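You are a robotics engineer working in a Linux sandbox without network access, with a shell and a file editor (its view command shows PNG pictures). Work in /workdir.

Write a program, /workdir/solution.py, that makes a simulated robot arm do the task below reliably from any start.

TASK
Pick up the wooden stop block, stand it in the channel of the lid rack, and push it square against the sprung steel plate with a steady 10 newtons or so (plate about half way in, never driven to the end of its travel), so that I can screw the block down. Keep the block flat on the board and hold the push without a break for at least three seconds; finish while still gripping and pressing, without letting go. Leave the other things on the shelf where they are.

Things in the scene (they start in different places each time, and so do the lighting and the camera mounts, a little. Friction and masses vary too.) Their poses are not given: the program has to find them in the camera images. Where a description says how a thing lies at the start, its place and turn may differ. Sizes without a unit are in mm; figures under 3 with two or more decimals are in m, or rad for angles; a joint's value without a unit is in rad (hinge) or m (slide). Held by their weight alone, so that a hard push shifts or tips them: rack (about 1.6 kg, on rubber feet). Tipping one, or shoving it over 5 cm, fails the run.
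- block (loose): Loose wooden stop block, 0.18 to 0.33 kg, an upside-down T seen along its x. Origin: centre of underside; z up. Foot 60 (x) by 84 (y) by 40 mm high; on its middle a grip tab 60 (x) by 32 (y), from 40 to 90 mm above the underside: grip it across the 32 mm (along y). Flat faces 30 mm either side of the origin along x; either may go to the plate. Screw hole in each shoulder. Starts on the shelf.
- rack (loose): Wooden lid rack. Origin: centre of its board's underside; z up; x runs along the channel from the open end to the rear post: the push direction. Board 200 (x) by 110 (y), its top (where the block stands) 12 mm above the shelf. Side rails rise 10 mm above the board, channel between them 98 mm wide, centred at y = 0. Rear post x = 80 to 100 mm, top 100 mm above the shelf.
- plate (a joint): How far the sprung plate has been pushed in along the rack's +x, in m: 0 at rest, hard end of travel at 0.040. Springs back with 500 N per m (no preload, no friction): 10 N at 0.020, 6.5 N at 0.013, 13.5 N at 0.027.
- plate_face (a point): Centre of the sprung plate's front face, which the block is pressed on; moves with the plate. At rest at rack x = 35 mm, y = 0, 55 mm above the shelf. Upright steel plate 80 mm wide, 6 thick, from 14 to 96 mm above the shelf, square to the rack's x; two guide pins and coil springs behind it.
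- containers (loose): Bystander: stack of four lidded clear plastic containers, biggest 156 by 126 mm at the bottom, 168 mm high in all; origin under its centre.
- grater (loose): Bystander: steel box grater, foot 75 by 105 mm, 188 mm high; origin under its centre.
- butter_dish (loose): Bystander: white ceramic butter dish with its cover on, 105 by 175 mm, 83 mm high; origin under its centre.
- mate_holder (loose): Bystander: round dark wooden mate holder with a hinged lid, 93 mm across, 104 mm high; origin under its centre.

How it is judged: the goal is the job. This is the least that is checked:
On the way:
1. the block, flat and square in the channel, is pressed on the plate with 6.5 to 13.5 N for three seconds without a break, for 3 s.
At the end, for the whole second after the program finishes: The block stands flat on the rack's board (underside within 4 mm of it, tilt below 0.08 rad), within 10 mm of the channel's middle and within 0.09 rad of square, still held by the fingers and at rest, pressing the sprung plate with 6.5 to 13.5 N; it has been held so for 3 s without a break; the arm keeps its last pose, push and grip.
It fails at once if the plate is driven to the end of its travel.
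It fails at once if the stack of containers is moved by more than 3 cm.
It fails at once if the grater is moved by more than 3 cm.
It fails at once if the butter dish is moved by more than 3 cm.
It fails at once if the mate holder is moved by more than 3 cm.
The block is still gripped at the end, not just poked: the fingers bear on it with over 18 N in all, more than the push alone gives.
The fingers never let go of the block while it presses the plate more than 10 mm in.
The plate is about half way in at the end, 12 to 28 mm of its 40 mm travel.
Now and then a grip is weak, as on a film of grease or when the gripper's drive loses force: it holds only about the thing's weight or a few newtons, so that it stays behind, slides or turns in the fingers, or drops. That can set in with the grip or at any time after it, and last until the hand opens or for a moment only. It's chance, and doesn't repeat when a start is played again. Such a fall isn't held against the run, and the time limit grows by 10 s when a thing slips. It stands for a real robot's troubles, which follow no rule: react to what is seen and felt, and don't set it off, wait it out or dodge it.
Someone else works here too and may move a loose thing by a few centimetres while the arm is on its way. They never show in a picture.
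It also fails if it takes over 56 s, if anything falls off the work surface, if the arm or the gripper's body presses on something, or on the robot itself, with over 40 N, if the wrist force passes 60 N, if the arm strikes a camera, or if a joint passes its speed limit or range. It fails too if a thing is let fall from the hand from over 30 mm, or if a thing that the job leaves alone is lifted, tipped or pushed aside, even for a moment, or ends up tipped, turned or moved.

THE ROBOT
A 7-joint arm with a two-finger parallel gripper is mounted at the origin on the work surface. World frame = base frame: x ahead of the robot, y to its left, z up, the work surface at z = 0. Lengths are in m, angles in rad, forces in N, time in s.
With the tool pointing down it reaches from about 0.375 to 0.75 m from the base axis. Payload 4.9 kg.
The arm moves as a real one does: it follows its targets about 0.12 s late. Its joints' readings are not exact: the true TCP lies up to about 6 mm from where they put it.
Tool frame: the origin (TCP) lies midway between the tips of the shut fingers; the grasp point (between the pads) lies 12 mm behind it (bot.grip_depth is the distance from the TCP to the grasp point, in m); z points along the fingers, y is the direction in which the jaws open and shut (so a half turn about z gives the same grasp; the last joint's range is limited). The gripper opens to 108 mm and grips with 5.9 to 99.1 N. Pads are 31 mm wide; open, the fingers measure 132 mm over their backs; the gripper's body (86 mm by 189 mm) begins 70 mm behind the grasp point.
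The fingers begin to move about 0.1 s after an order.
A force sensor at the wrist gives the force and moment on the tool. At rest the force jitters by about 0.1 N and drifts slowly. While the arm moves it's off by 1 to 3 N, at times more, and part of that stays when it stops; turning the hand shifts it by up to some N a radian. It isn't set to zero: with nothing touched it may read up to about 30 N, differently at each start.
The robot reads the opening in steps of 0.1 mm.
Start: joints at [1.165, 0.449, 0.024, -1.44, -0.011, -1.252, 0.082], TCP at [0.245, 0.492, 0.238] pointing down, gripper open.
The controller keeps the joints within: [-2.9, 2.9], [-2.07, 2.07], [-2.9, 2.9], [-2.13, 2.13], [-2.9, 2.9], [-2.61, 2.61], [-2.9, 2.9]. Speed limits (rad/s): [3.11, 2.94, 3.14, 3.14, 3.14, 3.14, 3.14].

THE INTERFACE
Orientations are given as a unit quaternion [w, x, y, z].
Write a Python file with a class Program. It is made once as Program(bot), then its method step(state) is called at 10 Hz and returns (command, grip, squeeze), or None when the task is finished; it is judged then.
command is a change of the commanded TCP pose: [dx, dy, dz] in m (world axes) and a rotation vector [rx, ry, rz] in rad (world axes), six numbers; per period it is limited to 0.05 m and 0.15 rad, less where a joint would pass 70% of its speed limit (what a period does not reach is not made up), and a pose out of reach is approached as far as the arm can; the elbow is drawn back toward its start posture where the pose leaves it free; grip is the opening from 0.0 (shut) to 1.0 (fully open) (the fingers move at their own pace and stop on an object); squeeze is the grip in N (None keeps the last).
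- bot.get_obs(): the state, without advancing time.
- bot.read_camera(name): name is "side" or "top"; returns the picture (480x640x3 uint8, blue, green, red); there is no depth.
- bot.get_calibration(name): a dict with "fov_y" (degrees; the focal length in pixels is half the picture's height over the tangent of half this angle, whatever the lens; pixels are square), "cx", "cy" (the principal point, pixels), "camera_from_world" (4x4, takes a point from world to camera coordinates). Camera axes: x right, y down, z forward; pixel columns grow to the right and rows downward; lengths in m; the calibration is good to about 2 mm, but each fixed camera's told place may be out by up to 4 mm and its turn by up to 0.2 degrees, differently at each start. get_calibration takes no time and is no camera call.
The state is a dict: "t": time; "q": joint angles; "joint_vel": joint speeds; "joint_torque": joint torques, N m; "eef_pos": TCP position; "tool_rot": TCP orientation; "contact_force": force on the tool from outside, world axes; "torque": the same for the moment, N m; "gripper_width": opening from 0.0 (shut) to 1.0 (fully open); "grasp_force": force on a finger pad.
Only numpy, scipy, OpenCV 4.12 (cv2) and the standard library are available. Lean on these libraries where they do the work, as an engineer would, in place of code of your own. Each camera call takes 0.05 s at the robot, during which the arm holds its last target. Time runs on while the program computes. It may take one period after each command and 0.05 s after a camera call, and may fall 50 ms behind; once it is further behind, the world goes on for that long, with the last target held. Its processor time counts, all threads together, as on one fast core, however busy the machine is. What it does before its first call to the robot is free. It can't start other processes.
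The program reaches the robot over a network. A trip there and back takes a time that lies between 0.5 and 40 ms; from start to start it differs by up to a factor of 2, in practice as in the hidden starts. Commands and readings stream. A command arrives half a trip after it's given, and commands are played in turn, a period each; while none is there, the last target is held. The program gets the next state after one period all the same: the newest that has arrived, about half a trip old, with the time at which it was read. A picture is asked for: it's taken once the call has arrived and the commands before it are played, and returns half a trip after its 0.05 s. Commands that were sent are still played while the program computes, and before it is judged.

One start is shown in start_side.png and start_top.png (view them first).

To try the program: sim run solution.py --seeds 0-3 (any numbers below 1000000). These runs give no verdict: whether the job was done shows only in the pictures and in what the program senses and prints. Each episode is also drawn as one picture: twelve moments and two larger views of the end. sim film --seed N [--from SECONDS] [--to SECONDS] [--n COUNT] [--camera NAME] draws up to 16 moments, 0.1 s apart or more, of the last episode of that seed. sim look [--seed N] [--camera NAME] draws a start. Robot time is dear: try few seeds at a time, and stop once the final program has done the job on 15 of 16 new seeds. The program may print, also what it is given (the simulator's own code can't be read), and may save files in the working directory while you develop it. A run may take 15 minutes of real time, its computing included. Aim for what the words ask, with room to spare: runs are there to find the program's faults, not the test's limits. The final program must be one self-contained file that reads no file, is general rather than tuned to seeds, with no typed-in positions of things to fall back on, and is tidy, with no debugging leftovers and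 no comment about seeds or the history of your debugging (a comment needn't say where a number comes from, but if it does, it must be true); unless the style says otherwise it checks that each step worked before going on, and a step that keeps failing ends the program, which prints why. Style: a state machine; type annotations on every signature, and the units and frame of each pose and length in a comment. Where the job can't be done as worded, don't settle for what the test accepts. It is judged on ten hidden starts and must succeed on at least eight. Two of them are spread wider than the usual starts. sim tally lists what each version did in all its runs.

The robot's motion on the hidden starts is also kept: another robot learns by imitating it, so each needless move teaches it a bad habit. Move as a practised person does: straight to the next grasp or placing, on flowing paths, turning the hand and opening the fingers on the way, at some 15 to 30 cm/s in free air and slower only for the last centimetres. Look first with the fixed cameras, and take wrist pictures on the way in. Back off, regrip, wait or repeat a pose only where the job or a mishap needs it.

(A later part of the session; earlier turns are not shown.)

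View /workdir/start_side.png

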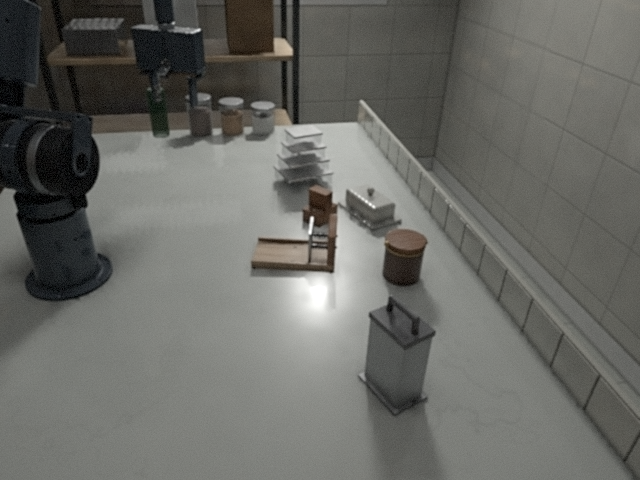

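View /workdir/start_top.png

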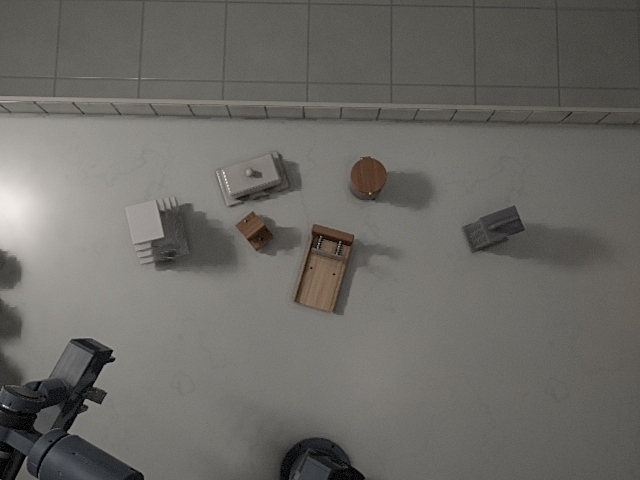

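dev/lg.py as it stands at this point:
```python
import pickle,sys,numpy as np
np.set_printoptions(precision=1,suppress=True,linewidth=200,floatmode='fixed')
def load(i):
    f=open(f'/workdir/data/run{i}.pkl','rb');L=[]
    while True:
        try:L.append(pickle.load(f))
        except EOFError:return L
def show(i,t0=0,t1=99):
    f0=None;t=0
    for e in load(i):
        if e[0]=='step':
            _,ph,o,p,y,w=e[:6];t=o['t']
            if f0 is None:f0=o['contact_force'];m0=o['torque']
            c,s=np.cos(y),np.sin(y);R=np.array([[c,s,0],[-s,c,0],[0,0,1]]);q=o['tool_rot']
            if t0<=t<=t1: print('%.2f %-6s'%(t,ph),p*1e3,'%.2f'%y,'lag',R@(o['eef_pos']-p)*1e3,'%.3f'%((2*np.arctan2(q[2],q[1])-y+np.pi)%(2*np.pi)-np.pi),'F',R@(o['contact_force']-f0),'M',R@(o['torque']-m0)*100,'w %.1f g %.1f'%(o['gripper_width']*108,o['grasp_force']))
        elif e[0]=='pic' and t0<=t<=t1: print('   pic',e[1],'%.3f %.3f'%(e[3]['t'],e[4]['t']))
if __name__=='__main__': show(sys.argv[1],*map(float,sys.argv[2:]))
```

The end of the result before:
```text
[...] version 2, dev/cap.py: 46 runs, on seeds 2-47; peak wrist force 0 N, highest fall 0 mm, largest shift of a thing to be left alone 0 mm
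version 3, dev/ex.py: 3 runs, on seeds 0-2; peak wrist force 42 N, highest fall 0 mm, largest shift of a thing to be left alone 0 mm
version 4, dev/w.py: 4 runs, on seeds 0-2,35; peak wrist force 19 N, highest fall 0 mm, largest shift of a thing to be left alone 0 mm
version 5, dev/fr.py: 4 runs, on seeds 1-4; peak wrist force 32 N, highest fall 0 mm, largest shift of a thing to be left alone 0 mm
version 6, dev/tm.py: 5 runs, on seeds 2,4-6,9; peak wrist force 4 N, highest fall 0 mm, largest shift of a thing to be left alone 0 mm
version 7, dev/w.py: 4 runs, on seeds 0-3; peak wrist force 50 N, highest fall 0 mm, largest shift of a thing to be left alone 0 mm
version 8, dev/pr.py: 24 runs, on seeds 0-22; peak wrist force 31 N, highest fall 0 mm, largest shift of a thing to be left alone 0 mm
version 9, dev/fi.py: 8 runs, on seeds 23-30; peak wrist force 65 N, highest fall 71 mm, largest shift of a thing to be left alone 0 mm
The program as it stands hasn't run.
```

```bash
cd /workdir && cat -n solution.py | sed -n 896,1100p; cp solution.py dev/solution_v7.py; ls pics | tail -30; ls data | head -80 | tr '\n' ' '
```

View /workdir/start_side.png

View /workdir/start_top.png

```text
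   896	            if force > 2:
   897	                if len(lags) > 2 and lag > np.median(lags) + 0.003:
   898	                    if self.bearing > BEARING_FORCE:
   899	                        self.say("the rack stands no more")
   900	                        break
   901	                    self.say("the rack slid; bearing down harder")
   902	                    self.bearing, lags = BEARING_FORCE + EXTRA_BEARING, []
   903	                    advances += [0.0, 0.0]
   904	                    for _ in range(4):
   905	                        self.slide(0.0, self.bearing)
   906	                        yield
   907	                    continue
   908	                lags.append(lag)
   909	                force = SPRING * (depth - np.mean(lags[-4:]))
   910	            missing = (PUSH_FORCE - max(force, 0.0)) / SPRING - advances[-1] - 0.5 * advances[-2]  # m
   911	            if missing < 0.0003:
   912	                break
   913	            fastest = advances[-1] + 0.001 if self.contact()[2] > min(4 * force, 0.85 * self.bearing) else 0.001
   914	            advances.append(float(np.clip(0.5 * missing, 0.0005, min(fastest, 0.003))))
   915	            self.slide(advances[-1], self.bearing)
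   916	            yield
   917	        return State.HOLD
   918	
   919	    def hold(self) -> Steps:
   920	        """Keep still and watch that the push stays as it is."""
   921	        arm = self.arm
   922	        yield from self.wait(2)
   923	        began, settled, depth = arm.state["t"], self.contact(), self.depth()
   924	        forces = [self.plate_force()]
   925	        while arm.state["t"] - began < HOLD_TIME:
   926	            if self.grip_gives_way() or self.contact()[0] - settled[0] > 3 or abs(self.depth() - depth) > 0.002:
   927	                return self.report("the push was broken", State.EASE_OFF)
   928	            if len(forces) == 3 and not 7 < np.median(forces) < 13:
   929	                return self.report(f"the plate takes {np.median(forces):.1f} N", State.EASE_OFF)
   930	            if abs(self.contact()[2] - self.bearing - 1) > 2:
   931	                self.slide(0.0, self.bearing + 1)
   932	            yield
   933	            forces.append(self.plate_force())
   934	        return self.report(f"held {np.median(forces[:3]):.1f} N on the plate for {HOLD_TIME} s, "
   935	                           f"bearing down with {self.contact()[2]:.0f} N", State.DONE)
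   936	
   937	    def ease_off(self) -> Steps:
   938	        """Let the plate come back and take the load off the board, so that the fingers can open."""
   939	        arm = self.arm
   940	        back = max(self.depth() + 0.003, 0.0) * self.rack.rot[:, 0]
   941	        yield from self.follow(arm.path([arm.pose.pos - back], arm.target.yaw, 0.03))
   942	        yield from self.wait(2)
   943	        for _ in range(10):
   944	            if -self.contact()[0] < 3.5:
   945	                held = self.held_block(arm.pose)
   946	                self.block = replace(held, pos=at_height(held.pos, BOARD_TOP))
   947	                return State.REGRIP
   948	            self.slide(-0.002, 0.0)
   949	            yield
   950	        return self.report("the plate does not come back", State.FAILED)
   951	
   952	    def regrip(self) -> Steps:
   953	        """With the block standing in the channel, open the fingers and take its tab afresh."""
   954	        arm = self.arm
   955	        yield from self.open_fingers(REGRIP_OPENING)
   956	        view, hand = self.picture("side")
   957	        body = self.hand_body(hand)
   958	        self.track_rack(view, [body, (BLOCK, self.block)])
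   959	        x, y, _ = self.rack.to_local(self.block.pos)
   960	        places = np.unique(np.minimum(x + np.array([-0.016, -0.008, 0.0, 0.008]), CONTACT_X))  # m, rack x
   961	        starts = [Pose(self.rack.to_world([place, y, BOARD_TOP]), self.rack.yaw) for place in places]
   962	        fit = max((refine([view], BLOCK, start, [body, (RACK, self.rack)], free="x") for start in starts),
   963	                  key=lambda fit: fit.merit)
   964	        if fit.is_good(matched=12) and self.rack.to_local(fit.pose.pos)[0] < CONTACT_X + 0.005:
   965	            x = self.rack.to_local(fit.pose.pos)[0]
   966	        self.block = Pose(self.rack.to_world([min(x, CONTACT_X), y, BOARD_TOP]), self.rack.yaw)
   967	        trouble = yield from self.follow(arm.path([self.grasp_point()], self.rack.yaw, 0.04))
   968	        return self.report(trouble, State.STAND_CLEAR) if trouble else State.GRASP
   969	
   970	    def find(self) -> Steps:
   971	        """Open the fingers and look from the side for the block, near where it was last."""
   972	        arm = self.arm
   973	        yield from self.open_fingers(OPENING)
   974	        x, y, _ = self.rack.to_local(self.block.pos)
   975	        near_rack = abs(x) < 0.15 and abs(y) < 0.11
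   976	        if near_rack and arm.target.pos[2] < 0.16:
   977	            yield from self.follow(arm.path([at_height(arm.target.pos, 0.165)], arm.target.yaw, 0.08))
   978	        view, hand = self.picture("side")
   979	        self.track_rack(view, [self.hand_body(hand)])
   980	        others = [self.hand_body(hand), (RACK, self.rack)]
   981	        block = self.find_in_channel(view, others) if near_rack else None
   982	        if block is None:
   983	            last = Pose(at_height(self.block.pos, 0.0), self.block.yaw)
   984	            fit = track(view, BLOCK, last, others, radius=0.12, turn=np.pi / 2)
   985	            x, y, _ = self.rack.to_local(fit.pose.pos)
   986	            if not fit.is_good(matched=60, share=0.75) or (abs(x) < 0.125 and abs(y) < 0.08):
   987	                return self.report("the block is not to be made out from the side", State.STAND_CLEAR)
   988	            block = fit.pose
   989	        self.block = block
   990	        return State.REACH
   991	
   992	    def stand_clear(self) -> Steps:
   993	        """Take the hand up and aside, out of the top camera's view of the block and the rack."""
   994	        arm = self.arm
   995	        arm.opening = OPENING
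   996	        bearings = [np.arctan2(pose.pos[1], pose.pos[0]) for pose in (self.block, self.rack)]
   997	        bearing = min((min(bearings) - 0.55, max(bearings) + 0.55), key=lambda side: abs(side - bearings[0]))
   998	        first = at_height(arm.target.pos, TRAVEL_HEIGHT + 0.03)
   999	        goal = at_height(SWING_RADIUS * np.array([np.cos(bearing), np.sin(bearing)]), first[2])
  1000	        waypoints = [at_height(first, max(0.15, arm.target.pos[2])), first, *detour(first, goal), goal]
  1001	        trouble = yield from self.follow(arm.path(waypoints, arm.target.yaw, 0.12))
  1002	        return self.report(trouble, State.STAND_CLEAR) if trouble else State.LOOK
film_80_3.png
film_80_4.png
film_80_5.png
film_80_6.png
film_80_7.png
film_80_8.png
film_80_9.png
film_92_11.png
film_92_12.png
film_92_13.png
film_92_14.png
film_92_15.png
film_92_16.png
film_92_17.png
film_92_18.png
film_92_19.png
film_92_20.png
film_92_21.png
film_92_22.png
film_94_23.png
film_94_24.png
film_96_25.png
film_96_26.png
film_98_27.png
film_98_28.png
m_side.png
m_top.png
z.png
z0.png
z1.png
0.pkl 1.pkl 10.pkl 11.pkl 12.pkl 13.pkl 14.pkl 15.pkl 16.pkl 17.pkl 18.pkl 19.pkl 2.pkl 20.pkl 21.pkl 22.pkl 23.pkl 24.pkl 25.pkl 26.pkl 27.pkl 28.pkl 29.pkl 3.pkl 30.pkl 31.pkl 32.pkl 33.pkl 34.pkl 35.pkl 36.pkl 37.pkl 38.pkl 39.pkl 4.pkl 40.pkl 41.pkl 42.pkl 43.pkl 44.pkl 45.pkl 46.pkl 47.pkl 5.pkl 6.pkl 7.pkl 8.pkl 9.pkl fault.txt pr run0.pkl run1.pkl run10.pkl run11.pkl run12.pkl run13.pkl run14.pkl run15.pkl run16.pkl run17.pkl run18.pkl run19.pkl run2.pkl run20.pkl run21.pkl run22.pkl run23.pkl run24.pkl run25.pkl run26.pkl run27.pkl run28.pkl run29.pkl run3.pkl run30.pkl run35.pkl run4.pkl run5.pkl run6.pkl run7.pkl
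```

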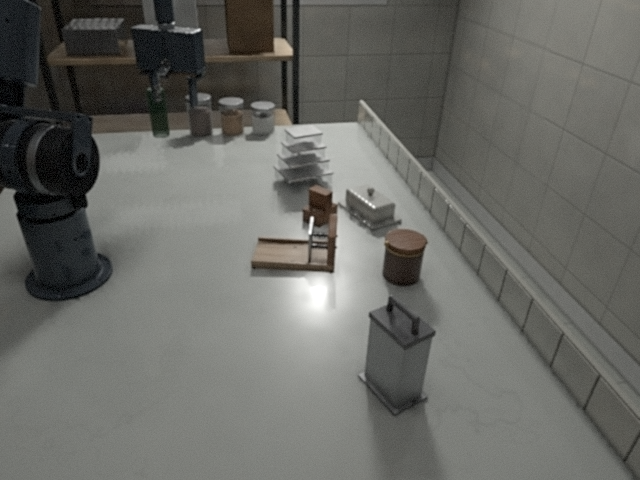

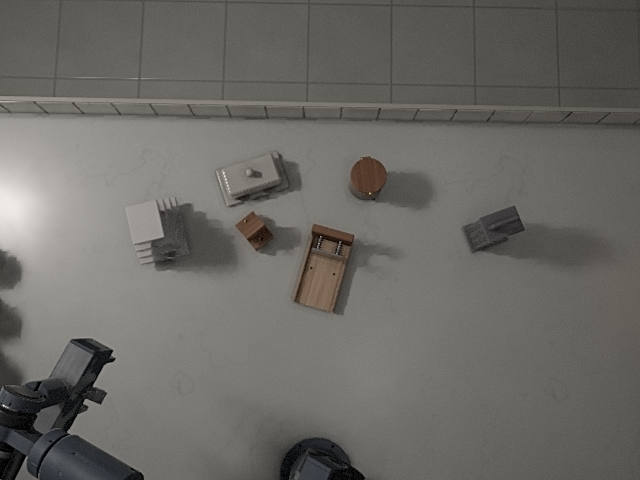

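```bash
cd /workdir && python3 dev/lg.py 24 9.5 17 | cut -c1-170; echo; python3 dev/lg.py 27 10 19 | cut -c1-170
```

```bash
cd /workdir && python3 dev/lg.py 23 11 25 | cut -c1-170 | awk 'NR>25' | head -90
```

```text
9.56 LOWER  [465.0 224.9  82.8] 0.01 lag [-0.1 -2.9 -0.3] -0.000 F [ 0.3  0.0 -2.8] M [8.2 3.1 5.8] w 32.1 g 25.0
9.66 LOWER  [465.0 226.0  82.8] 0.01 lag [-0.4 -2.9 -0.3] 0.000 F [-0.0 -0.1 -2.6] M [5.9 3.1 5.6] w 32.1 g 25.0
9.76 LOWER  [465.0 227.2  82.8] 0.01 lag [-0.5 -3.0 -0.3] 0.000 F [-0.4 -0.3 -2.7] M [6.5 5.1 5.2] w 32.1 g 25.0
9.86 LOWER  [465.0 227.2  82.8] 0.01 lag [-0.3 -1.7 -0.2] 0.000 F [ 0.1  0.3 -3.2] M [8.2 3.4 4.3] w 32.1 g 25.0
9.96 LOWER  [465.0 227.2  82.8] 0.01 lag [-0.1 -0.5 -0.1] 0.000 F [ 0.1  0.4 -2.6] M [7.6 3.0 4.3] w 32.1 g 25.0
10.06 LOWER  [465.0 227.2  81.4] 0.01 lag [0.0 0.1 1.4] 0.000 F [-0.2  0.3 -2.7] M [7.4 4.8 5.2] w 32.1 g 25.0
10.16 LOWER  [465.0 227.2  80.0] 0.01 lag [0.4 0.3 3.0] 0.000 F [ 0.0  0.2 -2.6] M [8.3 0.8 4.6] w 32.1 g 25.0
10.26 LOWER  [465.0 227.2  78.6] 0.01 lag [0.3 0.2 3.8] -0.000 F [-0.2 -0.1 -2.5] M [6.0 5.5 6.2] w 32.1 g 25.0
10.36 LOWER  [465.0 227.2  77.2] 0.01 lag [0.4 0.2 4.2] 0.000 F [-0.5  0.3 -2.6] M [6.8 4.2 6.3] w 32.1 g 25.0
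10.46 LOWER  [465.0 227.2  75.8] 0.01 lag [0.3 0.2 4.1] 0.000 F [-0.1  0.0 -3.0] M [6.0 4.8 6.0] w 32.1 g 25.0
10.56 LOWER  [465.0 227.2  74.4] 0.01 lag [0.2 0.1 3.7] -0.000 F [-0.3 -0.1 -2.6] M [6.6 3.7 4.4] w 32.1 g 25.0
10.66 LOWER  [465.0 227.2  73.0] 0.01 lag [0.1 0.1 3.5] -0.000 F [-0.2  0.3 -2.9] M [6.6 4.9 5.2] w 32.1 g 25.0
10.76 LOWER  [465.0 227.2  71.6] 0.01 lag [0.1 0.0 3.4] -0.000 F [ 0.0  0.3 -2.5] M [7.4 4.2 4.4] w 32.1 g 25.0
10.86 LOWER  [465.0 227.2  70.7] 0.01 lag [0.1 0.0 2.9] 0.000 F [ 0.1  0.2 -2.6] M [7.7 4.7 4.7] w 32.1 g 25.0
10.96 LOWER  [465.0 227.2  69.9] 0.01 lag [ 0.1 -0.0  2.3] -0.000 F [ 0.5  0.3 -2.8] M [8.0 3.9 5.1] w 32.1 g 25.0
11.06 LOWER  [465.0 227.2  69.1] 0.01 lag [0.0 0.0 2.0] 0.000 F [-0.2  0.6 -2.7] M [7.4 5.9 4.4] w 32.1 g 25.0
11.16 PUSH   [466.0 227.2  68.4] 0.01 lag [-0.8  0.1  2.0] 0.000 F [-0.9  1.3  7.0] M [-2.2 51.1 -0.8] w 32.1 g 25.0
11.26 PUSH   [468.0 227.3  68.0] 0.01 lag [-2.8  0.1  2.3] 0.000 F [-3.9  1.6 17.2] M [-27.9 124.1  -3.1] w 31.8 g 90.0
11.36 PUSH   [471.0 227.4  67.8] 0.01 lag [-5.5  0.1  2.3] 0.000 F [-7.0  2.1 27.9] M [-48.6 194.6 -10.9] w 31.8 g 90.1
11.46 PUSH   [474.0 227.4  67.7] 0.01 lag [-7.1 -0.1  2.4] 0.000 F [-8.0  1.4 29.6] M [-76.5 204.4 -10.2] w 31.8 g 90.1
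11.56 PUSH   [477.0 227.4  67.6] 0.01 lag [-7.4 -0.3  2.4] 0.000 F [-7.8  0.5 31.9] M [-97.2 212.5 -11.7] w 31.8 g 90.1
11.66 PUSH   [480.0 227.5  67.6] 0.01 lag [-7.3 -0.4  2.4] -0.000 F [-8.0 -0.0 33.2] M [-103.9  217.3   -7.9] w 31.8 g 90.1
11.76 PUSH   [483.0 227.5  67.6] 0.01 lag [-7.3 -0.4  2.4] -0.000 F [-7.9  0.3 33.4] M [-106.6  221.9  -11.6] w 31.8 g 90.1
11.86 PUSH   [486.0 227.5  67.6] 0.01 lag [-7.3 -0.5  2.4] -0.000 F [-7.6  0.1 33.4] M [-108.3  221.0  -11.0] w 31.8 g 90.1
11.96 PUSH   [489.0 227.6  67.6] 0.01 lag [-7.3 -0.5  2.4] -0.001 F [-8.2  0.1 33.9] M [-110.0  222.3   -8.9] w 31.8 g 90.1
12.06 PUSH   [492.0 227.6  67.5] 0.01 lag [-7.3 -0.5  2.5] -0.001 F [-8.2 -0.4 33.0] M [-110.4  221.6   -9.4] w 31.8 g 90.1
12.16 PUSH   [495.0 227.6  67.5] 0.01 lag [-7.3 -0.5  2.5] -0.001 F [-7.9  0.1 32.7] M [-108.7  221.5   -9.4] w 31.8 g 90.1
12.26 PUSH   [498.0 227.7  67.5] 0.01 lag [-7.4 -0.5  2.4] -0.001 F [-8.4  0.7 33.6] M [-106.9  237.6   -9.2] w 31.8 g 90.1
12.36 PUSH   [501.0 227.7  67.5] 0.01 lag [-7.7 -0.5  2.4] -0.001 F [-10.4   0.7  34.6] M [-104.6  260.8  -12.9] w 31.8 g 90.1
12.46 PUSH   [504.0 227.7  67.5] 0.01 lag [-8.0 -0.5  2.4] -0.001 F [-11.7   0.5  35.5] M [-102.0  284.4  -14.0] w 31.8 g 90.1
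12.56 PUSH   [507.0 227.8  67.5] 0.01 lag [-8.4 -0.5  2.3] -0.001 F [-12.5   0.4  35.3] M [-97.3 308.2 -14.7] w 31.8 g 90.1
12.66 PUSH   [508.8 227.8  67.6] 0.01 lag [-7.6 -0.5  2.3] -0.001 F [-14.8   0.7  36.9] M [-94.1 328.8 -16.4] w 31.8 g 90.1
12.76 PUSH   [510.1 227.8  67.7] 0.01 lag [-6.3 -0.5  2.2] -0.001 F [-15.4   0.4  37.6] M [-89.6 351.9 -17.1] w 31.8 g 90.1
12.86 PUSH   [511.1 227.8  67.8] 0.01 lag [-5.3 -0.5  2.1] -0.001 F [-16.6   1.1  37.8] M [-84.9 364.8 -15.5] w 31.8 g 90.1
12.96 PUSH   [511.7 227.8  67.8] 0.01 lag [-4.6 -0.5  2.0] -0.001 F [-17.3   0.9  36.8] M [-83.0 374.2 -19.2] w 31.8 g 90.1
13.06 PUSH   [512.3 227.8  67.9] 0.01 lag [-4.3 -0.5  2.0] -0.000 F [-17.1   0.7  36.2] M [-81.9 375.7 -20.9] w 31.8 g 90.1
13.16 PUSH   [512.8 227.8  67.9] 0.01 lag [-4.1 -0.5  1.9] -0.000 F [-17.6   0.6  35.4] M [-80.4 378.0 -20.4] w 31.8 g 90.1
13.26 PUSH   [513.3 227.8  67.9] 0.01 lag [-4.1 -0.5  1.9] -0.000 F [-17.7   0.6  35.1] M [-80.6 380.4 -21.1] w 31.8 g 90.1
13.36 HOLD   [513.3 227.8  67.9] 0.01 lag [-3.6 -0.5  1.9] -0.000 F [-17.9   0.6  34.6] M [-77.9 382.6 -21.4] w 31.8 g 90.1
13.46 HOLD   [513.3 227.8  67.9] 0.01 lag [-3.1 -0.5  1.9] -0.000 F [-17.8   0.4  35.0] M [-76.1 384.4 -20.1] w 31.8 g 90.1
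13.56 HOLD   [513.3 227.8  67.9] 0.01 lag [-3.0 -0.5  1.9] -0.000 F [-18.7   0.8  37.0] M [-73.6 395.4 -19.1] w 31.8 g 90.1
13.66 HOLD   [513.3 227.8  68.1] 0.01 lag [-3.0 -0.5  1.7] -0.000 F [-19.5   0.8  41.0] M [-72.3 410.5 -20.6] w 31.8 g 90.1
13.76 HOLD   [513.3 227.8  68.3] 0.01 lag [-3.0 -0.4  1.5] -0.000 F [-20.3   0.9  44.6] M [-69.8 425.0 -21.7] w 31.8 g 90.1
13.86 HOLD   [513.3 227.8  68.4] 0.01 lag [-3.0 -0.5  1.3] -0.000 F [-20.2   0.3  41.4] M [-78.4 425.8 -21.6] w 31.8 g 90.1
13.96 HOLD   [513.3 227.8  68.5] 0.01 lag [-3.0 -0.5  1.3] -0.000 F [-20.2   0.1  38.4] M [-82.8 420.3 -19.3] w 31.8 g 90.1
14.06 HOLD   [513.3 227.8  68.5] 0.01 lag [-3.0 -0.5  1.3] -0.000 F [-20.0  -0.1  36.7] M [-83.1 418.4 -18.5] w 31.8 g 90.1
14.16 HOLD   [513.3 227.8  68.5] 0.01 lag [-3.0 -0.4  1.3] -0.000 F [-19.6   0.1  35.8] M [-81.2 410.3 -19.3] w 31.8 g 90.1
14.26 HOLD   [513.3 227.8  68.5] 0.01 lag [-3.0 -0.4  1.3] -0.000 F [-19.5   0.0  35.4] M [-79.0 403.2 -19.3] w 31.8 g 90.1
14.36 HOLD   [513.3 227.8  68.5] 0.01 lag [-3.0 -0.5  1.3] -0.000 F [-19.2   0.1  35.2] M [-77.0 399.9 -18.7] w 31.8 g 90.1
14.46 HOLD   [513.3 227.8  68.5] 0.01 lag [-3.0 -0.5  1.3] -0.000 F [-18.9   0.3  35.0] M [-76.1 394.2 -19.7] w 31.8 g 90.1
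14.56 HOLD   [513.3 227.8  68.5] 0.01 lag [-3.0 -0.4  1.3] -0.000 F [-18.7   0.4  34.8] M [-73.6 388.5 -18.8] w 31.8 g 90.1
14.66 HOLD   [513.3 227.8  68.5] 0.01 lag [-3.0 -0.5  1.3] -0.000 F [-18.5   0.4  34.7] M [-72.1 383.6 -18.4] w 31.8 g 90.1
14.76 HOLD   [513.3 227.8  68.5] 0.01 lag [-3.0 -0.5  1.3] -0.000 F [-18.3   0.5  34.4] M [-70.0 377.8 -19.7] w 31.8 g 90.1
14.86 HOLD   [513.3 227.8  68.5] 0.01 lag [-3.0 -0.4  1.3] -0.000 F [-18.2   0.6  34.4] M [-67.8 375.0 -19.4] w 31.8 g 90.1
14.96 HOLD   [513.3 227.8  68.5] 0.01 lag [-3.0 -0.5  1.3] -0.000 F [-18.2   0.5  34.3] M [-68.4 376.8 -19.8] w 31.8 g 90.1
15.06 HOLD   [513.3 227.8  68.5] 0.01 lag [-3.0 -0.4  1.3] -0.000 F [-18.2   0.5  34.2] M [-67.7 376.3 -19.5] w 31.8 g 90.1
15.16 HOLD   [513.3 227.8  68.5] 0.01 lag [-3.0 -0.4  1.3] -0.000 F [-18.2   0.4  34.2] M [-66.7 377.2 -19.3] w 31.8 g 90.1
15.26 HOLD   [513.3 227.8  68.5] 0.01 lag [-3.0 -0.5  1.3] -0.000 F [-18.2   0.5  34.4] M [-66.5 375.2 -18.9] w 31.8 g 90.1
15.36 HOLD   [513.3 227.8  68.5] 0.01 lag [-3.0 -0.4  1.3] -0.000 F [-18.2   0.4  34.4] M [-67.5 376.2 -19.8] w 31.8 g 90.1
15.46 HOLD   [513.3 227.8  68.5] 0.01 lag [-3.0 -0.4  1.3] -0.000 F [-18.2   0.5  34.4] M [-67.8 376.6 -19.5] w 31.8 g 90.1
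15.56 HOLD   [513.3 227.8  68.5] 0.01 lag [-3.0 -0.4  1.3] -0.000 F [-18.2   0.4  34.3] M [-65.6 376.7 -20.3] w 31.8 g 90.1
15.66 HOLD   [513.3 227.8  68.5] 0.01 lag [-3.0 -0.5  1.3] -0.000 F [-18.1   0.4  34.3] M [-67.5 375.2 -18.6] w 31.8 g 90.1
15.76 HOLD   [513.3 227.8  68.5] 0.01 lag [-3.0 -0.5  1.3] -0.000 F [-18.2   0.5  34.3] M [-69.4 376.1 -18.5] w 31.8 g 90.1
15.86 HOLD   [513.3 227.8  68.5] 0.01 lag [-3.0 -0.4  1.3] -0.000 F [-18.2   0.5  34.5] M [-66.5 374.6 -19.8] w 31.8 g 90.1
15.96 HOLD   [513.3 227.8  68.5] 0.01 lag [-3.0 -0.4  1.3] -0.000 F [-18.2   0.4  34.3] M [-67.3 375.5 -19.2] w 31.8 g 90.1
16.06 HOLD   [513.3 227.8  68.5] 0.01 lag [-3.0 -0.4  1.3] -0.000 F [-18.1   0.5  34.3] M [-66.6 374.6 -19.7] w 31.8 g 90.1
16.16 HOLD   [513.3 227.8  68.5] 0.01 lag [-3.0 -0.4  1.3] -0.000 F [-18.0   0.5  34.4] M [-66.7 375.3 -18.2] w 31.8 g 90.1
16.26 HOLD   [513.3 227.8  68.5] 0.01 lag [-3.0 -0.5  1.3] -0.000 F [-18.3   0.6  34.3] M [-66.2 375.9 -20.6] w 31.8 g 90.1
16.36 HOLD   [513.3 227.8  68.5] 0.01 lag [-3.0 -0.4  1.3] -0.000 F [-18.1   0.4  34.3] M [-67.5 374.9 -18.7] w 31.8 g 90.1
16.46 HOLD   [513.3 227.8  68.5] 0.01 lag [-3.0 -0.4  1.3] -0.000 F [-18.3   0.6  34.4] M [-67.9 375.2 -20.0] w 31.8 g 90.1
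16.56 HOLD   [513.3 227.8  68.5] 0.01 lag [-3.0 -0.4  1.3] -0.000 F [-18.2   0.6  34.3] M [-66.8 376.8 -19.0] w 31.8 g 90.1
16.66 HOLD   [513.3 227.8  68.5] 0.01 lag [-3.0 -0.4  1.3] -0.000 F [-18.3   0.5  34.3] M [-67.6 376.1 -18.5] w 31.8 g 90.1
16.76 HOLD   [513.3 227.8  68.5] 0.01 lag [-3.0 -0.5  1.3] -0.000 F [-18.2   0.5  34.3] M [-66.2 376.9 -18.7] w 31.8 g 90.1
16.86 HOLD   [513.3 227.8  68.5] 0.01 lag [-3.0 -0.5  1.3] -0.000 F [-18.1   0.4  34.3] M [-67.3 376.5 -19.1] w 31.8 g 90.1
16.96 HOLD   [513.3 227.8  68.5] 0.01 lag [-3.0 -0.4  1.3] -0.000 F [-18.2   0.5  34.4] M [-66.5 376.3 -19.5] w 31.8 g 90.1
   pic side 17.058 17.133

10.07 PUSH   [673.4 126.7  64.7] -0.18 lag [-6.2 -0.2  4.1] 0.000 F [-12.8  -0.5  35.7] M [-88.4 280.6  11.7] w 31.8 g 90.1
10.18 PUSH   [674.7 126.5  64.8] -0.18 lag [-4.9 -0.2  4.0] 0.001 F [-14.8  -0.2  36.7] M [-86.7 304.9  13.8] w 31.8 g 90.1
10.28 PUSH   [675.6 126.3  64.9] -0.18 lag [-3.8 -0.2  3.9] 0.001 F [-15.5  -0.3  37.8] M [-86.9 324.5  11.6] w 31.8 g 90.1
10.38 PUSH   [676.2 126.2  64.9] -0.18 lag [-3.1 -0.1  3.8] 0.001 F [-16.1  -0.5  37.2] M [-83.6 332.7  10.9] w 31.8 g 90.1
10.47 PUSH   [676.7 126.1  65.0] -0.18 lag [-2.7 -0.1  3.8] 0.001 F [-16.8  -0.5  36.4] M [-84.8 335.6   8.0] w 31.8 g 90.1
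10.57 PUSH   [677.2 126.0  65.0] -0.18 lag [-2.5 -0.2  3.8] 0.001 F [-16.9  -0.5  35.5] M [-82.9 338.5   8.1] w 31.8 g 90.1
10.68 HOLD   [677.2 126.0  65.0] -0.18 lag [-2.0 -0.1  3.8] 0.001 F [-16.9  -0.7  35.3] M [-82.7 340.3   7.4] w 31.8 g 90.1
10.78 HOLD   [677.2 126.0  65.0] -0.18 lag [-1.6 -0.1  3.8] 0.001 F [-17.2  -0.4  35.7] M [-83.6 344.3   6.7] w 31.8 g 90.1
10.88 HOLD   [677.2 126.0  64.9] -0.18 lag [-1.3 -0.1  3.9] 0.001 F [-14.5  -0.1  32.8] M [-72.1 285.0   6.0] w 31.8 g 90.1
10.97 HOLD   [677.2 126.0  64.9] -0.18 lag [-1.1 -0.1  3.8] 0.001 F [-15.1  -0.0  34.8] M [-74.3 298.5   6.9] w 31.8 g 90.1
11.07 HOLD   [677.2 126.0  64.9] -0.18 lag [-1.0 -0.1  3.8] 0.001 F [-15.8  -0.1  36.7] M [-77.1 310.6   6.4] w 31.8 g 90.1
11.18 HOLD   [677.2 126.0  65.0] -0.18 lag [-0.9 -0.1  3.7] 0.001 F [-16.3  -0.3  38.3] M [-78.8 322.7   7.3] w 31.8 g 90.1
11.28 HOLD   [677.2 126.0  65.1] -0.18 lag [-0.8 -0.1  3.6] 0.001 F [-16.6  -0.3  39.8] M [-81.6 334.2   6.5] w 31.8 g 90.1
11.38 HOLD   [677.2 126.0  65.2] -0.18 lag [-0.7 -0.1  3.5] 0.001 F [-17.0  -0.6  41.4] M [-83.6 343.7   7.2] w 31.8 g 90.1
11.47 HOLD   [677.2 126.0  65.3] -0.18 lag [-0.7 -0.1  3.4] 0.001 F [-16.9  -0.7  39.5] M [-88.3 342.8   7.7] w 31.8 g 90.1
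11.57 HOLD   [677.2 126.0  65.4] -0.18 lag [-0.7 -0.1  3.3] 0.001 F [-17.0  -0.9  38.1] M [-89.6 340.8   7.2] w 31.8 g 90.1
11.68 HOLD   [677.2 126.0  65.4] -0.18 lag [-0.8 -0.1  3.3] 0.001 F [-16.9  -0.8  37.5] M [-89.2 339.8   8.0] w 31.8 g 90.1
11.78 EASE_OFF [673.0 126.8  65.7] -0.18 lag [4.2 0.3 1.4] 0.001 F [-6.6 -0.7  3.7] M [  4.0 126.5   5.6] w 33.5 g 2.8
11.88 EASE_OFF [678.2 126.3  60.0] -0.18 lag [-2.0 -0.2  5.6] 0.000 F [-5.0  0.5  5.1] M [ 10.9 101.0   6.9] w 33.9 g 2.5
11.97 EASE_OFF [678.2 126.3  60.0] -0.18 lag [-4.1 -0.4  4.2] 0.001 F [-5.0  0.9  0.9] M [18.0 96.9  3.9] w 28.7 g 2.0
12.07 EASE_OFF [678.2 126.3  60.0] -0.18 lag [-2.8 -0.0  2.6] 0.000 F [-5.1  1.0  2.8] M [ 14.8 107.2   2.8] w 16.4 g 2.4
12.18 EASE_OFF [678.2 126.3  60.0] -0.18 lag [-1.3 -0.2  0.0] -0.000 F [-5.7 -0.4  2.2] M [-10.6 118.0  -0.8] w 3.9 g 2.7
12.28 EASE_OFF [678.2 126.3  60.0] -0.18 lag [-1.1 -0.5 -0.7] -0.000 F [-6.1 -0.9  0.8] M [-19.5 121.7  -0.3] w 0.5 g 2.8
12.38 EASE_OFF [676.2 126.7  60.1] -0.18 lag [ 0.9 -0.5 -0.9] -0.000 F [-6.1 -0.6  1.3] M [-17.2 122.7  -1.0] w 0.5 g 2.8
12.47 EASE_OFF [674.3 127.0  60.3] -0.18 lag [ 2.9 -0.5 -1.0] -0.000 F [-6.1 -1.0  2.1] M [-25.5 123.0  -2.1] w 0.5 g 2.8
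12.57 EASE_OFF [672.3 127.4  60.4] -0.18 lag [ 4.5 -0.5 -1.2] -0.001 F [-5.4  0.4  4.6] M [  7.5 108.6   1.2] w 0.5 g 2.6
12.68 EASE_OFF [670.3 127.7  60.5] -0.18 lag [ 4.8 -0.6 -1.3] -0.000 F [-4.6  0.1  1.3] M [-6.0 93.5 -0.6] w 0.5 g 2.2
12.78 REGRIP [670.3 127.7  60.5] -0.18 lag [ 2.7 -0.6 -1.2] -0.000 F [-3.5 -0.3 -2.6] M [-11.3  79.9  -2.0] w 0.5 g 1.7
12.88 REGRIP [670.3 127.7  60.5] -0.18 lag [ 0.9 -0.5 -0.8] -0.000 F [-2.9 -0.8 -1.9] M [-12.3  62.6  -2.0] w 0.5 g 1.3
12.97 REGRIP [670.3 127.7  60.5] -0.18 lag [0.6 0.1 0.0] 0.000 F [-2.7  0.4 -0.1] M [ 2.9 54.1  0.2] w 5.8 g 1.2
13.07 REGRIP [670.3 127.7  60.5] -0.18 lag [0.5 0.0 0.3] -0.000 F [-2.7 -1.1  0.4] M [-24.6  53.3   0.6] w 18.0 g 1.2
13.18 REGRIP [670.3 127.7  60.5] -0.18 lag [ 0.3 -0.1  0.1] -0.000 F [-2.3 -2.1 -0.1] M [-43.0  50.2   0.5] w 31.1 g 1.1
13.28 REGRIP [670.3 127.7  60.5] -0.18 lag [ 0.2 -0.1  0.1] -0.000 F [-2.3 -1.8 -0.0] M [-44.8  50.3   2.8] w 44.4 g 1.1
   pic side 13.375 13.450
13.38 REGRIP [666.9 128.2  62.9] -0.18 lag [ 3.7 -0.0 -2.4] -0.000 F [-2.4 -1.9 -0.2] M [-44.9  49.4   2.8] w 54.2 g 1.1
13.55 REGRIP [662.0 128.9  66.3] -0.18 lag [ 8.2  0.3 -5.7] 0.000 F [-1.8 -0.9 -0.8] M [-22.9  42.0   3.7] w 55.9 g 1.0
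13.65 REGRIP [658.0 129.4  69.0] -0.18 lag [10.2  0.4 -7.5] 0.001 F [-0.3  0.2 -0.7] M [-8.9 16.1  0.2] w 56.0 g 0.4
13.75 REGRIP [656.5 129.6  70.0] -0.18 lag [ 7.8  0.4 -5.1] 0.000 F [-0.3  0.5  0.1] M [-2.5  1.3 -1.1] w 56.0 g 0.0
13.85 GRASP  [656.5 129.6  70.0] -0.18 lag [ 3.8  0.2 -1.3] 0.000 F [-0.1 -0.6  0.1] M [-5.1  2.1 -1.0] w 56.0 g 0.0
13.95 GRASP  [656.5 129.6  70.0] -0.18 lag [1.5 0.3 0.8] 0.000 F [-0.3  0.1  0.3] M [-2.0  2.5 -0.7] w 56.0 g 0.0
14.05 GRASP  [656.5 129.6  70.0] -0.18 lag [0.6 0.3 0.8] 0.000 F [ 0.0 -0.2 -0.4] M [-4.1  1.7 -1.8] w 50.7 g 0.0
14.15 GRASP  [656.5 129.6  70.0] -0.18 lag [0.4 0.3 0.6] 0.000 F [-0.2 -0.2 -0.0] M [-3.8  1.3 -1.5] w 38.4 g 0.0
14.25 PUSH   [657.5 129.4  69.2] -0.18 lag [-0.6  0.2  1.4] 0.000 F [-0.1  0.0  0.6] M [-8.4  0.9 -0.9] w 32.0 g 25.0
14.35 PUSH   [659.4 129.1  68.4] -0.18 lag [-2.7  0.2  2.2] 0.000 F [0.2 0.3 4.4] M [-10.3  -1.4  -2.0] w 31.4 g 90.0
14.45 PUSH   [662.4 128.6  67.9] -0.18 lag [-5.3  0.2  2.6] -0.000 F [-3.1  0.2 12.6] M [-7.9 90.3 -1.9] w 31.4 g 90.0
14.55 PUSH   [665.4 128.0  67.4] -0.18 lag [-7.0  0.3  3.0] -0.001 F [-4.8 -0.4 17.8] M [-16.9 135.0  -0.9] w 31.4 g 90.0
14.65 PUSH   [668.3 127.5  67.1] -0.18 lag [-7.3  0.4  3.3] -0.001 F [-5.6 -0.1 22.6] M [-15.1 168.4  -0.3] w 31.4 g 90.0
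14.75 PUSH   [671.3 127.0  66.9] -0.18 lag [-7.2  0.5  3.4] -0.001 F [-6.5  0.1 26.7] M [-13.6 192.7  -1.8] w 31.4 g 90.0
14.85 PUSH   [674.2 126.4  66.8] -0.18 lag [-7.2  0.5  3.6] -0.001 F [-8.1  0.1 28.1] M [-11.5 223.2   0.2] w 31.4 g 90.3
14.95 PUSH   [677.2 125.9  66.7] -0.18 lag [-7.6  0.5  3.6] -0.001 F [-9.6 -0.1 30.2] M [-12.4 259.2   2.9] w 31.4 g 91.1
15.05 PUSH   [680.1 125.4  66.6] -0.18 lag [-7.8  0.6  3.7] -0.001 F [-10.6  -0.4  32.1] M [ -9.1 288.9   6.2] w 31.4 g 91.8
15.15 PUSH   [682.3 125.0  66.6] -0.18 lag [-7.3  0.6  3.7] -0.000 F [-12.6  -0.6  33.1] M [ -8.1 313.5   9.4] w 31.4 g 92.5
15.25 PUSH   [683.7 124.7  66.6] -0.18 lag [-6.1  0.6  3.7] -0.000 F [-13.3  -0.1  34.6] M [ -5.6 338.5  12.6] w 31.4 g 93.2
15.35 EASE_OFF [679.4 125.6  67.1] -0.18 lag [0.6 0.5 3.1] -0.000 F [-14.0  -0.5  35.7] M [ -4.1 358.0  14.7] w 31.4 g 93.7
15.45 EASE_OFF [672.1 127.1  68.0] -0.18 lag [9.5 0.4 2.2] -0.000 F [-14.6  -0.3  38.8] M [ -5.8 378.7  16.5] w 31.4 g 94.0
15.55 EASE_OFF [666.0 128.3  68.7] -0.18 lag [14.7  0.2  1.5] 0.000 F [-9.9  0.4 37.4] M [  6.8 248.9  14.2] w 31.4 g 93.9
15.65 EASE_OFF [682.0 126.0  66.3] -0.18 lag [-4.4 -0.4  4.0] 0.000 F [ 0.8  1.1 22.6] M [ 0.1 17.4 10.2] w 31.4 g 92.2
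15.75 EASE_OFF [682.0 126.0  66.3] -0.18 lag [-10.9  -0.4   4.1] 0.001 F [-3.8  0.2  7.2] M [-14.4  61.3   6.2] w 31.4 g 91.0
15.85 EASE_OFF [682.0 126.0  66.3] -0.18 lag [-7.1 -0.2  4.0] 0.000 F [-11.5  -2.5  30.1] M [-50.4 298.8   5.7] w 31.4 g 93.5
15.95 EASE_OFF [682.0 126.0  66.3] -0.18 lag [-2.1 -0.1  3.8] -0.001 F [-16.1  -1.6  45.4] M [-27.1 432.0  15.2] w 31.4 g 94.2
16.05 EASE_OFF [682.0 126.0  66.3] -0.18 lag [-1.6 -0.1  3.8] -0.001 F [-15.9  -1.9  39.6] M [-31.0 408.9  13.9] w 31.4 g 94.5
16.15 EASE_OFF [680.1 126.2  67.2] -0.18 lag [ 0.3 -0.0  2.9] -0.001 F [-15.6  -2.2  38.2] M [-34.9 402.5  11.8] w 31.4 g 94.6
16.25 EASE_OFF [678.1 126.5  68.1] -0.18 lag [2.3 0.1 2.0] -0.000 F [-15.4  -2.3  38.1] M [-37.4 401.3   9.9] w 31.4 g 94.7
16.35 EASE_OFF [676.1 126.9  69.0] -0.18 lag [3.8 0.0 1.2] -0.000 F [-12.6  -0.9  34.8] M [-10.7 325.9   8.9] w 31.4 g 94.4
16.45 EASE_OFF [674.1 127.2  69.7] -0.18 lag [4.5 0.0 0.5] 0.000 F [-8.3 -0.3 24.8] M [-17.2 206.5   3.8] w 31.4 g 94.4
16.55 REGRIP [674.1 127.2  69.7] -0.18 lag [ 3.8 -0.0  0.7] 0.000 F [-1.2  0.0 14.6] M [-20.9  53.8   6.0] w 31.4 g 93.4
16.65 REGRIP [674.1 127.2  69.7] -0.18 lag [ 1.3 -0.1  0.5] -0.000 F [-2.9 -1.1 11.7] M [29.9 60.7  0.8] w 32.0 g 27.5
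16.75 REGRIP [674.1 127.2  69.7] -0.18 lag [-0.5 -0.7 -0.3] -0.000 F [-4.6 -2.5  0.5] M [-64.9  84.6   3.2] w 37.3 g 1.9
   pic side 16.850 16.925
16.85 REGRIP [669.8 128.0  69.8] -0.18 lag [ 3.5 -1.0 -0.6] -0.000 F [-3.9 -2.6 -0.1] M [-64.2  81.6   5.1] w 49.5 g 1.8
17.02 REGRIP [661.7 129.4  69.8] -0.18 lag [12.0 -0.6 -0.8] -0.001 F [-3.2 -2.7  1.5] M [-57.2  75.4   6.1] w 55.8 g 1.8
17.12 REGRIP [655.0 130.6  69.9] -0.18 lag [16.4 -0.1 -1.3] -0.001 F [-1.5 -1.7  1.1] M [-33.9  41.1   4.9] w 55.9 g 1.1
17.23 REGRIP [649.6 131.6  70.0] -0.18 lag [15.7  0.4 -1.1] -0.001 F [-0.2 -0.0  0.2] M [-2.2 -1.7 -0.6] w 56.0 g 0.0
17.32 REGRIP [645.0 132.4  70.0] -0.18 lag [13.2  0.6  0.1] 0.000 F [-0.6  0.1  0.6] M [-3.8  3.4 -2.2] w 56.0 g 0.0
17.43 GRASP  [645.0 132.4  70.0] -0.18 lag [7.2 0.8 0.8] 0.001 F [-0.2 -0.3  0.6] M [-4.2  0.8 -2.6] w 56.0 g 0.0
17.52 GRASP  [645.0 132.4  70.0] -0.18 lag [2.3 0.5 0.6] 0.001 F [-0.6  0.4 -0.2] M [-4.7  7.0 -0.1] w 56.0 g 0.0
17.62 GRASP  [645.0 132.4  70.0] -0.18 lag [0.5 0.4 0.6] 0.001 F [-0.4 -0.2  0.2] M [-3.1  2.7 -2.4] w 50.7 g 0.0
17.73 GRASP  [645.0 132.4  70.0] -0.18 lag [0.4 0.4 0.4] 0.000 F [-0.4 -0.1 -0.3] M [-4.3 -0.1 -2.2] w 38.4 g 0.0
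17.82 PUSH   [646.0 132.2  69.2] -0.18 lag [-0.6  0.3  1.2] 0.000 F [-0.6  0.6  1.4] M [-1.7  6.3 -2.0] w 32.1 g 24.9
17.93 PUSH   [648.0 131.9  68.3] -0.18 lag [-2.6  0.3  2.1] 0.000 F [-0.3  0.6  2.0] M [-6.9 -1.4 -0.1] w 31.8 g 89.7
18.02 PUSH   [650.9 131.3  67.7] -0.18 lag [-5.3  0.4  2.6] -0.000 F [-2.9 -0.1 10.0] M [-28.3  53.7  -3.0] w 31.8 g 89.8
18.12 PUSH   [653.9 130.8  67.2] -0.18 lag [-6.6  0.3  3.1] -0.001 F [-3.8 -0.0 14.9] M [-25.5  79.4  -4.6] w 31.8 g 89.8
18.23 PUSH   [656.8 130.3  66.9] -0.18 lag [-6.9  0.2  3.4] -0.001 F [-4.9  0.0 20.1] M [-29.0 110.9  -1.8] w 31.8 g 89.8
18.32 PUSH   [659.8 129.8  66.6] -0.18 lag [-6.7  0.3  3.6] -0.001 F [-5.9 -0.1 23.9] M [-29.9 134.9  -1.9] w 31.8 g 89.8
18.43 PUSH   [662.7 129.2  66.4] -0.18 lag [-6.6  0.3  3.8] -0.001 F [-6.4 -0.3 26.8] M [-29.2 151.6  -0.9] w 31.8 g 89.8
18.52 PUSH   [665.7 128.7  66.3] -0.18 lag [-6.6  0.3  3.9] -0.001 F [-7.3  0.3 28.8] M [-29.0 177.6  -1.0] w 31.8 g 89.8
18.62 PUSH   [668.6 128.2  66.2] -0.18 lag [-7.0  0.3  4.0] -0.001 F [-8.7 -0.4 31.3] M [-30.1 210.9   6.4] w 31.8 g 89.7
18.73 PUSH   [671.6 127.7  66.1] -0.18 lag [-7.3  0.3  4.0] -0.001 F [-11.1  -0.3  33.0] M [-30.2 243.9  10.3] w 31.8 g 89.7
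18.82 PUSH   [674.2 127.2  66.1] -0.18 lag [-7.3  0.4  4.0] -0.000 F [-12.9  -0.7  34.2] M [-29.0 277.8  16.4] w 31.8 g 89.7
18.93 PUSH   [675.7 126.9  66.1] -0.18 lag [-6.2  0.4  4.0] -0.000 F [-14.4  -0.5  35.7] M [-27.1 312.8  20.9] w 31.8 g 89.7
```

```text
13.54 PUSH   [572.7 -73.1  69.2] -0.39 lag [-0.7  0.4  1.3] 0.000 F [-0.0 -0.9  1.6] M [-21.2   3.6  35.2] w 32.1 g 25.0
13.64 PUSH   [574.5 -73.9  68.4] -0.39 lag [-2.7  0.3  2.1] 0.000 F [-0.2 -0.6  2.5] M [-20.3   5.5  34.4] w 31.8 g 90.0
13.74 PUSH   [577.3 -75.0  67.9] -0.39 lag [-5.4  0.2  2.6] 0.000 F [-4.5  0.9 14.3] M [10.5 96.6 34.8] w 31.8 g 90.0
13.84 PUSH   [580.1 -76.1  67.6] -0.39 lag [-7.1  0.1  2.8] -0.001 F [-7.0  0.0 22.8] M [-11.3 154.1  35.6] w 31.8 g 90.0
13.94 PUSH   [582.9 -77.3  67.4] -0.39 lag [-7.5 -0.0  2.9] -0.001 F [-8.6 -0.2 28.6] M [-11.0 190.8  36.1] w 31.8 g 90.0
14.04 PUSH   [585.7 -78.4  67.4] -0.39 lag [-7.7 -0.1  3.0] -0.002 F [-10.8   0.3  32.9] M [ -6.2 235.5  39.6] w 31.8 g 90.0
14.14 PUSH   [588.4 -79.5  67.4] -0.39 lag [-8.1 -0.1  2.9] -0.001 F [-13.0   0.3  35.2] M [ -2.0 274.9  44.4] w 31.8 g 90.0
14.24 PUSH   [591.2 -80.6  67.5] -0.39 lag [-8.5 -0.1  2.9] -0.001 F [-14.5   0.1  36.5] M [  2.1 305.5  45.9] w 31.8 g 90.0
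14.34 PUSH   [594.0 -81.8  67.5] -0.39 lag [-8.9 -0.0  2.8] -0.001 F [-15.9   0.3  36.5] M [  5.0 330.8  46.6] w 31.8 g 90.0
14.44 PUSH   [595.7 -82.5  67.6] -0.39 lag [-8.1 -0.0  2.7] -0.001 F [-16.9   0.3  37.0] M [  8.8 357.3  45.7] w 31.8 g 90.0
14.54 PUSH   [596.9 -83.0  67.7] -0.39 lag [-6.8 -0.0  2.6] -0.001 F [-18.5  -0.1  38.2] M [ 13.0 382.9  46.4] w 31.8 g 90.0
14.64 PUSH   [597.8 -83.3  67.8] -0.39 lag [-5.8 -0.0  2.5] -0.001 F [-19.9   0.4  38.9] M [ 16.6 403.1  48.2] w 31.8 g 90.0
14.74 PUSH   [598.4 -83.6  67.9] -0.39 lag [-5.2 -0.0  2.5] -0.001 F [-20.1   0.1  37.4] M [ 16.1 408.1  49.0] w 31.8 g 89.9
14.84 PUSH   [598.9 -83.8  67.9] -0.39 lag [-4.7 -0.0  2.4] -0.001 F [-19.7   0.3  36.7] M [ 15.6 409.0  47.0] w 31.8 g 89.9
14.94 PUSH   [599.3 -83.9  68.0] -0.39 lag [-4.6 -0.0  2.4] -0.001 F [-19.8   0.3  36.1] M [ 15.1 412.8  47.1] w 31.8 g 89.9
15.04 PUSH   [599.8 -84.1  68.0] -0.39 lag [-4.6  0.0  2.3] -0.001 F [-20.0   0.0  35.5] M [ 15.5 413.7  47.2] w 31.8 g 89.9
15.14 PUSH   [600.3 -84.3  68.0] -0.39 lag [-4.6 -0.0  2.3] -0.001 F [-20.1   0.3  35.1] M [ 15.1 413.4  47.7] w 31.8 g 89.9
15.24 PUSH   [600.7 -84.5  68.0] -0.39 lag [-4.7  0.0  2.3] -0.001 F [-20.2   0.3  35.0] M [ 16.7 418.1  47.5] w 31.8 g 89.9
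15.34 HOLD   [600.7 -84.5  68.0] -0.39 lag [-4.2 -0.0  2.3] -0.001 F [-20.4   0.4  35.2] M [ 17.5 420.3  48.2] w 31.8 g 89.9
15.44 HOLD   [600.7 -84.5  68.0] -0.39 lag [-3.9  0.1  2.3] -0.001 F [-21.0   0.2  35.9] M [ 17.3 426.9  45.4] w 31.8 g 89.9
15.54 HOLD   [600.7 -84.5  68.0] -0.39 lag [-3.7 -0.0  2.3] -0.001 F [-20.9   0.6  35.8] M [ 18.3 429.0  46.3] w 31.8 g 89.9
15.64 HOLD   [600.7 -84.5  68.0] -0.39 lag [-3.7  0.0  2.3] -0.001 F [-21.0   0.5  36.0] M [ 19.4 429.2  46.2] w 31.8 g 89.9
15.74 HOLD   [600.7 -84.5  68.0] -0.39 lag [-3.7  0.0  2.3] -0.001 F [-21.3   0.5  36.7] M [ 20.3 431.6  46.3] w 31.8 g 89.9
15.84 HOLD   [600.7 -84.5  68.0] -0.39 lag [-3.7 -0.0  2.3] -0.001 F [-21.2   0.4  37.3] M [ 20.9 435.6  46.4] w 31.8 g 89.9
15.94 HOLD   [600.7 -84.5  68.1] -0.39 lag [-3.7  0.0  2.2] -0.001 F [-21.4   0.3  37.9] M [ 22.9 436.2  46.8] w 31.8 g 89.9
16.04 HOLD   [600.7 -84.5  68.1] -0.39 lag [-3.7 -0.0  2.2] -0.001 F [-21.5   0.4  38.2] M [ 22.9 440.5  45.7] w 31.8 g 89.9
16.14 HOLD   [600.7 -84.5  68.2] -0.39 lag [-3.6 -0.0  2.1] -0.001 F [-21.5   0.4  38.8] M [ 24.0 437.8  45.9] w 31.8 g 89.9
16.24 HOLD   [600.7 -84.5  68.3] -0.39 lag [-3.6 -0.0  2.0] -0.001 F [-21.5   0.5  38.4] M [ 23.7 438.1  46.6] w 31.8 g 89.9
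16.34 HOLD   [600.7 -84.5  68.4] -0.39 lag [-3.7 -0.0  1.9] -0.001 F [-21.4   0.4  38.4] M [ 23.8 433.4  46.3] w 31.8 g 89.9
16.44 HOLD   [600.7 -84.5  68.4] -0.39 lag [-3.7 -0.0  1.9] -0.001 F [-21.3   0.4  38.3] M [ 23.9 433.8  45.0] w 31.8 g 89.9
16.54 HOLD   [600.7 -84.5  68.5] -0.39 lag [-3.7 -0.0  1.8] -0.001 F [-21.1   0.4  38.4] M [ 25.0 430.6  46.9] w 31.8 g 89.9
16.64 HOLD   [600.7 -84.5  68.6] -0.39 lag [-3.7 -0.0  1.7] -0.001 F [-21.2   0.6  38.2] M [ 24.4 428.8  44.8] w 31.8 g 89.9
16.74 HOLD   [600.7 -84.5  68.7] -0.39 lag [-3.7 -0.0  1.7] -0.001 F [-21.0   0.3  38.2] M [ 25.2 424.8  46.3] w 31.8 g 89.9
16.84 HOLD   [600.7 -84.5  68.7] -0.39 lag [-3.7 -0.0  1.6] -0.001 F [-20.9   0.5  38.0] M [ 25.9 423.7  45.6] w 31.8 g 89.9
16.94 HOLD   [600.7 -84.5  68.8] -0.39 lag [-3.7 -0.0  1.5] -0.001 F [-20.9   0.4  37.8] M [ 25.2 421.2  45.7] w 31.8 g 89.9
17.04 HOLD   [600.7 -84.5  68.8] -0.39 lag [-3.7 -0.0  1.5] -0.001 F [-20.9   0.4  37.6] M [ 25.5 419.4  45.3] w 31.8 g 89.9
17.14 HOLD   [600.7 -84.5  68.9] -0.39 lag [-3.7 -0.0  1.4] -0.001 F [-20.6   0.4  37.7] M [ 25.7 417.4  45.8] w 31.8 g 89.9
17.24 HOLD   [600.7 -84.5  68.9] -0.39 lag [-3.6 -0.0  1.4] -0.001 F [-20.5   0.4  36.6] M [ 23.3 415.4  44.1] w 31.8 g 89.9
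17.34 HOLD   [600.7 -84.5  68.9] -0.39 lag [-3.7 -0.0  1.4] -0.001 F [-20.4   0.4  36.1] M [ 22.4 411.4  46.3] w 31.8 g 89.9
17.44 HOLD   [600.7 -84.5  68.9] -0.39 lag [-3.7 -0.0  1.4] -0.001 F [-20.4   0.4  36.0] M [ 22.5 412.2  47.0] w 31.8 g 89.9
17.54 HOLD   [600.7 -84.5  68.9] -0.39 lag [-3.6 -0.0  1.4] -0.001 F [-20.4   0.3  35.9] M [ 22.4 413.7  46.7] w 31.8 g 89.9
17.64 EASE_OFF [596.7 -82.8  69.1] -0.39 lag [1.2 0.0 1.0] -0.000 F [-3.0 -0.5 -0.2] M [-28.2  77.4  55.7] w 31.8 g 67.4
17.74 EASE_OFF [601.8 -84.7  64.9] -0.39 lag [-3.5 -0.1  4.9] -0.000 F [-10.1   0.8  21.5] M [-17.5 225.9  49.0] w 31.8 g 90.0
17.84 EASE_OFF [601.8 -84.7  64.9] -0.39 lag [-3.7 -0.1  4.9] 0.000 F [-4.3  0.1 19.6] M [-57.8 128.1  56.4] w 31.8 g 90.1
17.94 EASE_OFF [601.8 -84.7  64.9] -0.39 lag [-3.5 -0.1  4.7] -0.000 F [-19.9   2.0  52.2] M [  0.8 464.9  56.7] w 31.8 g 90.0
```

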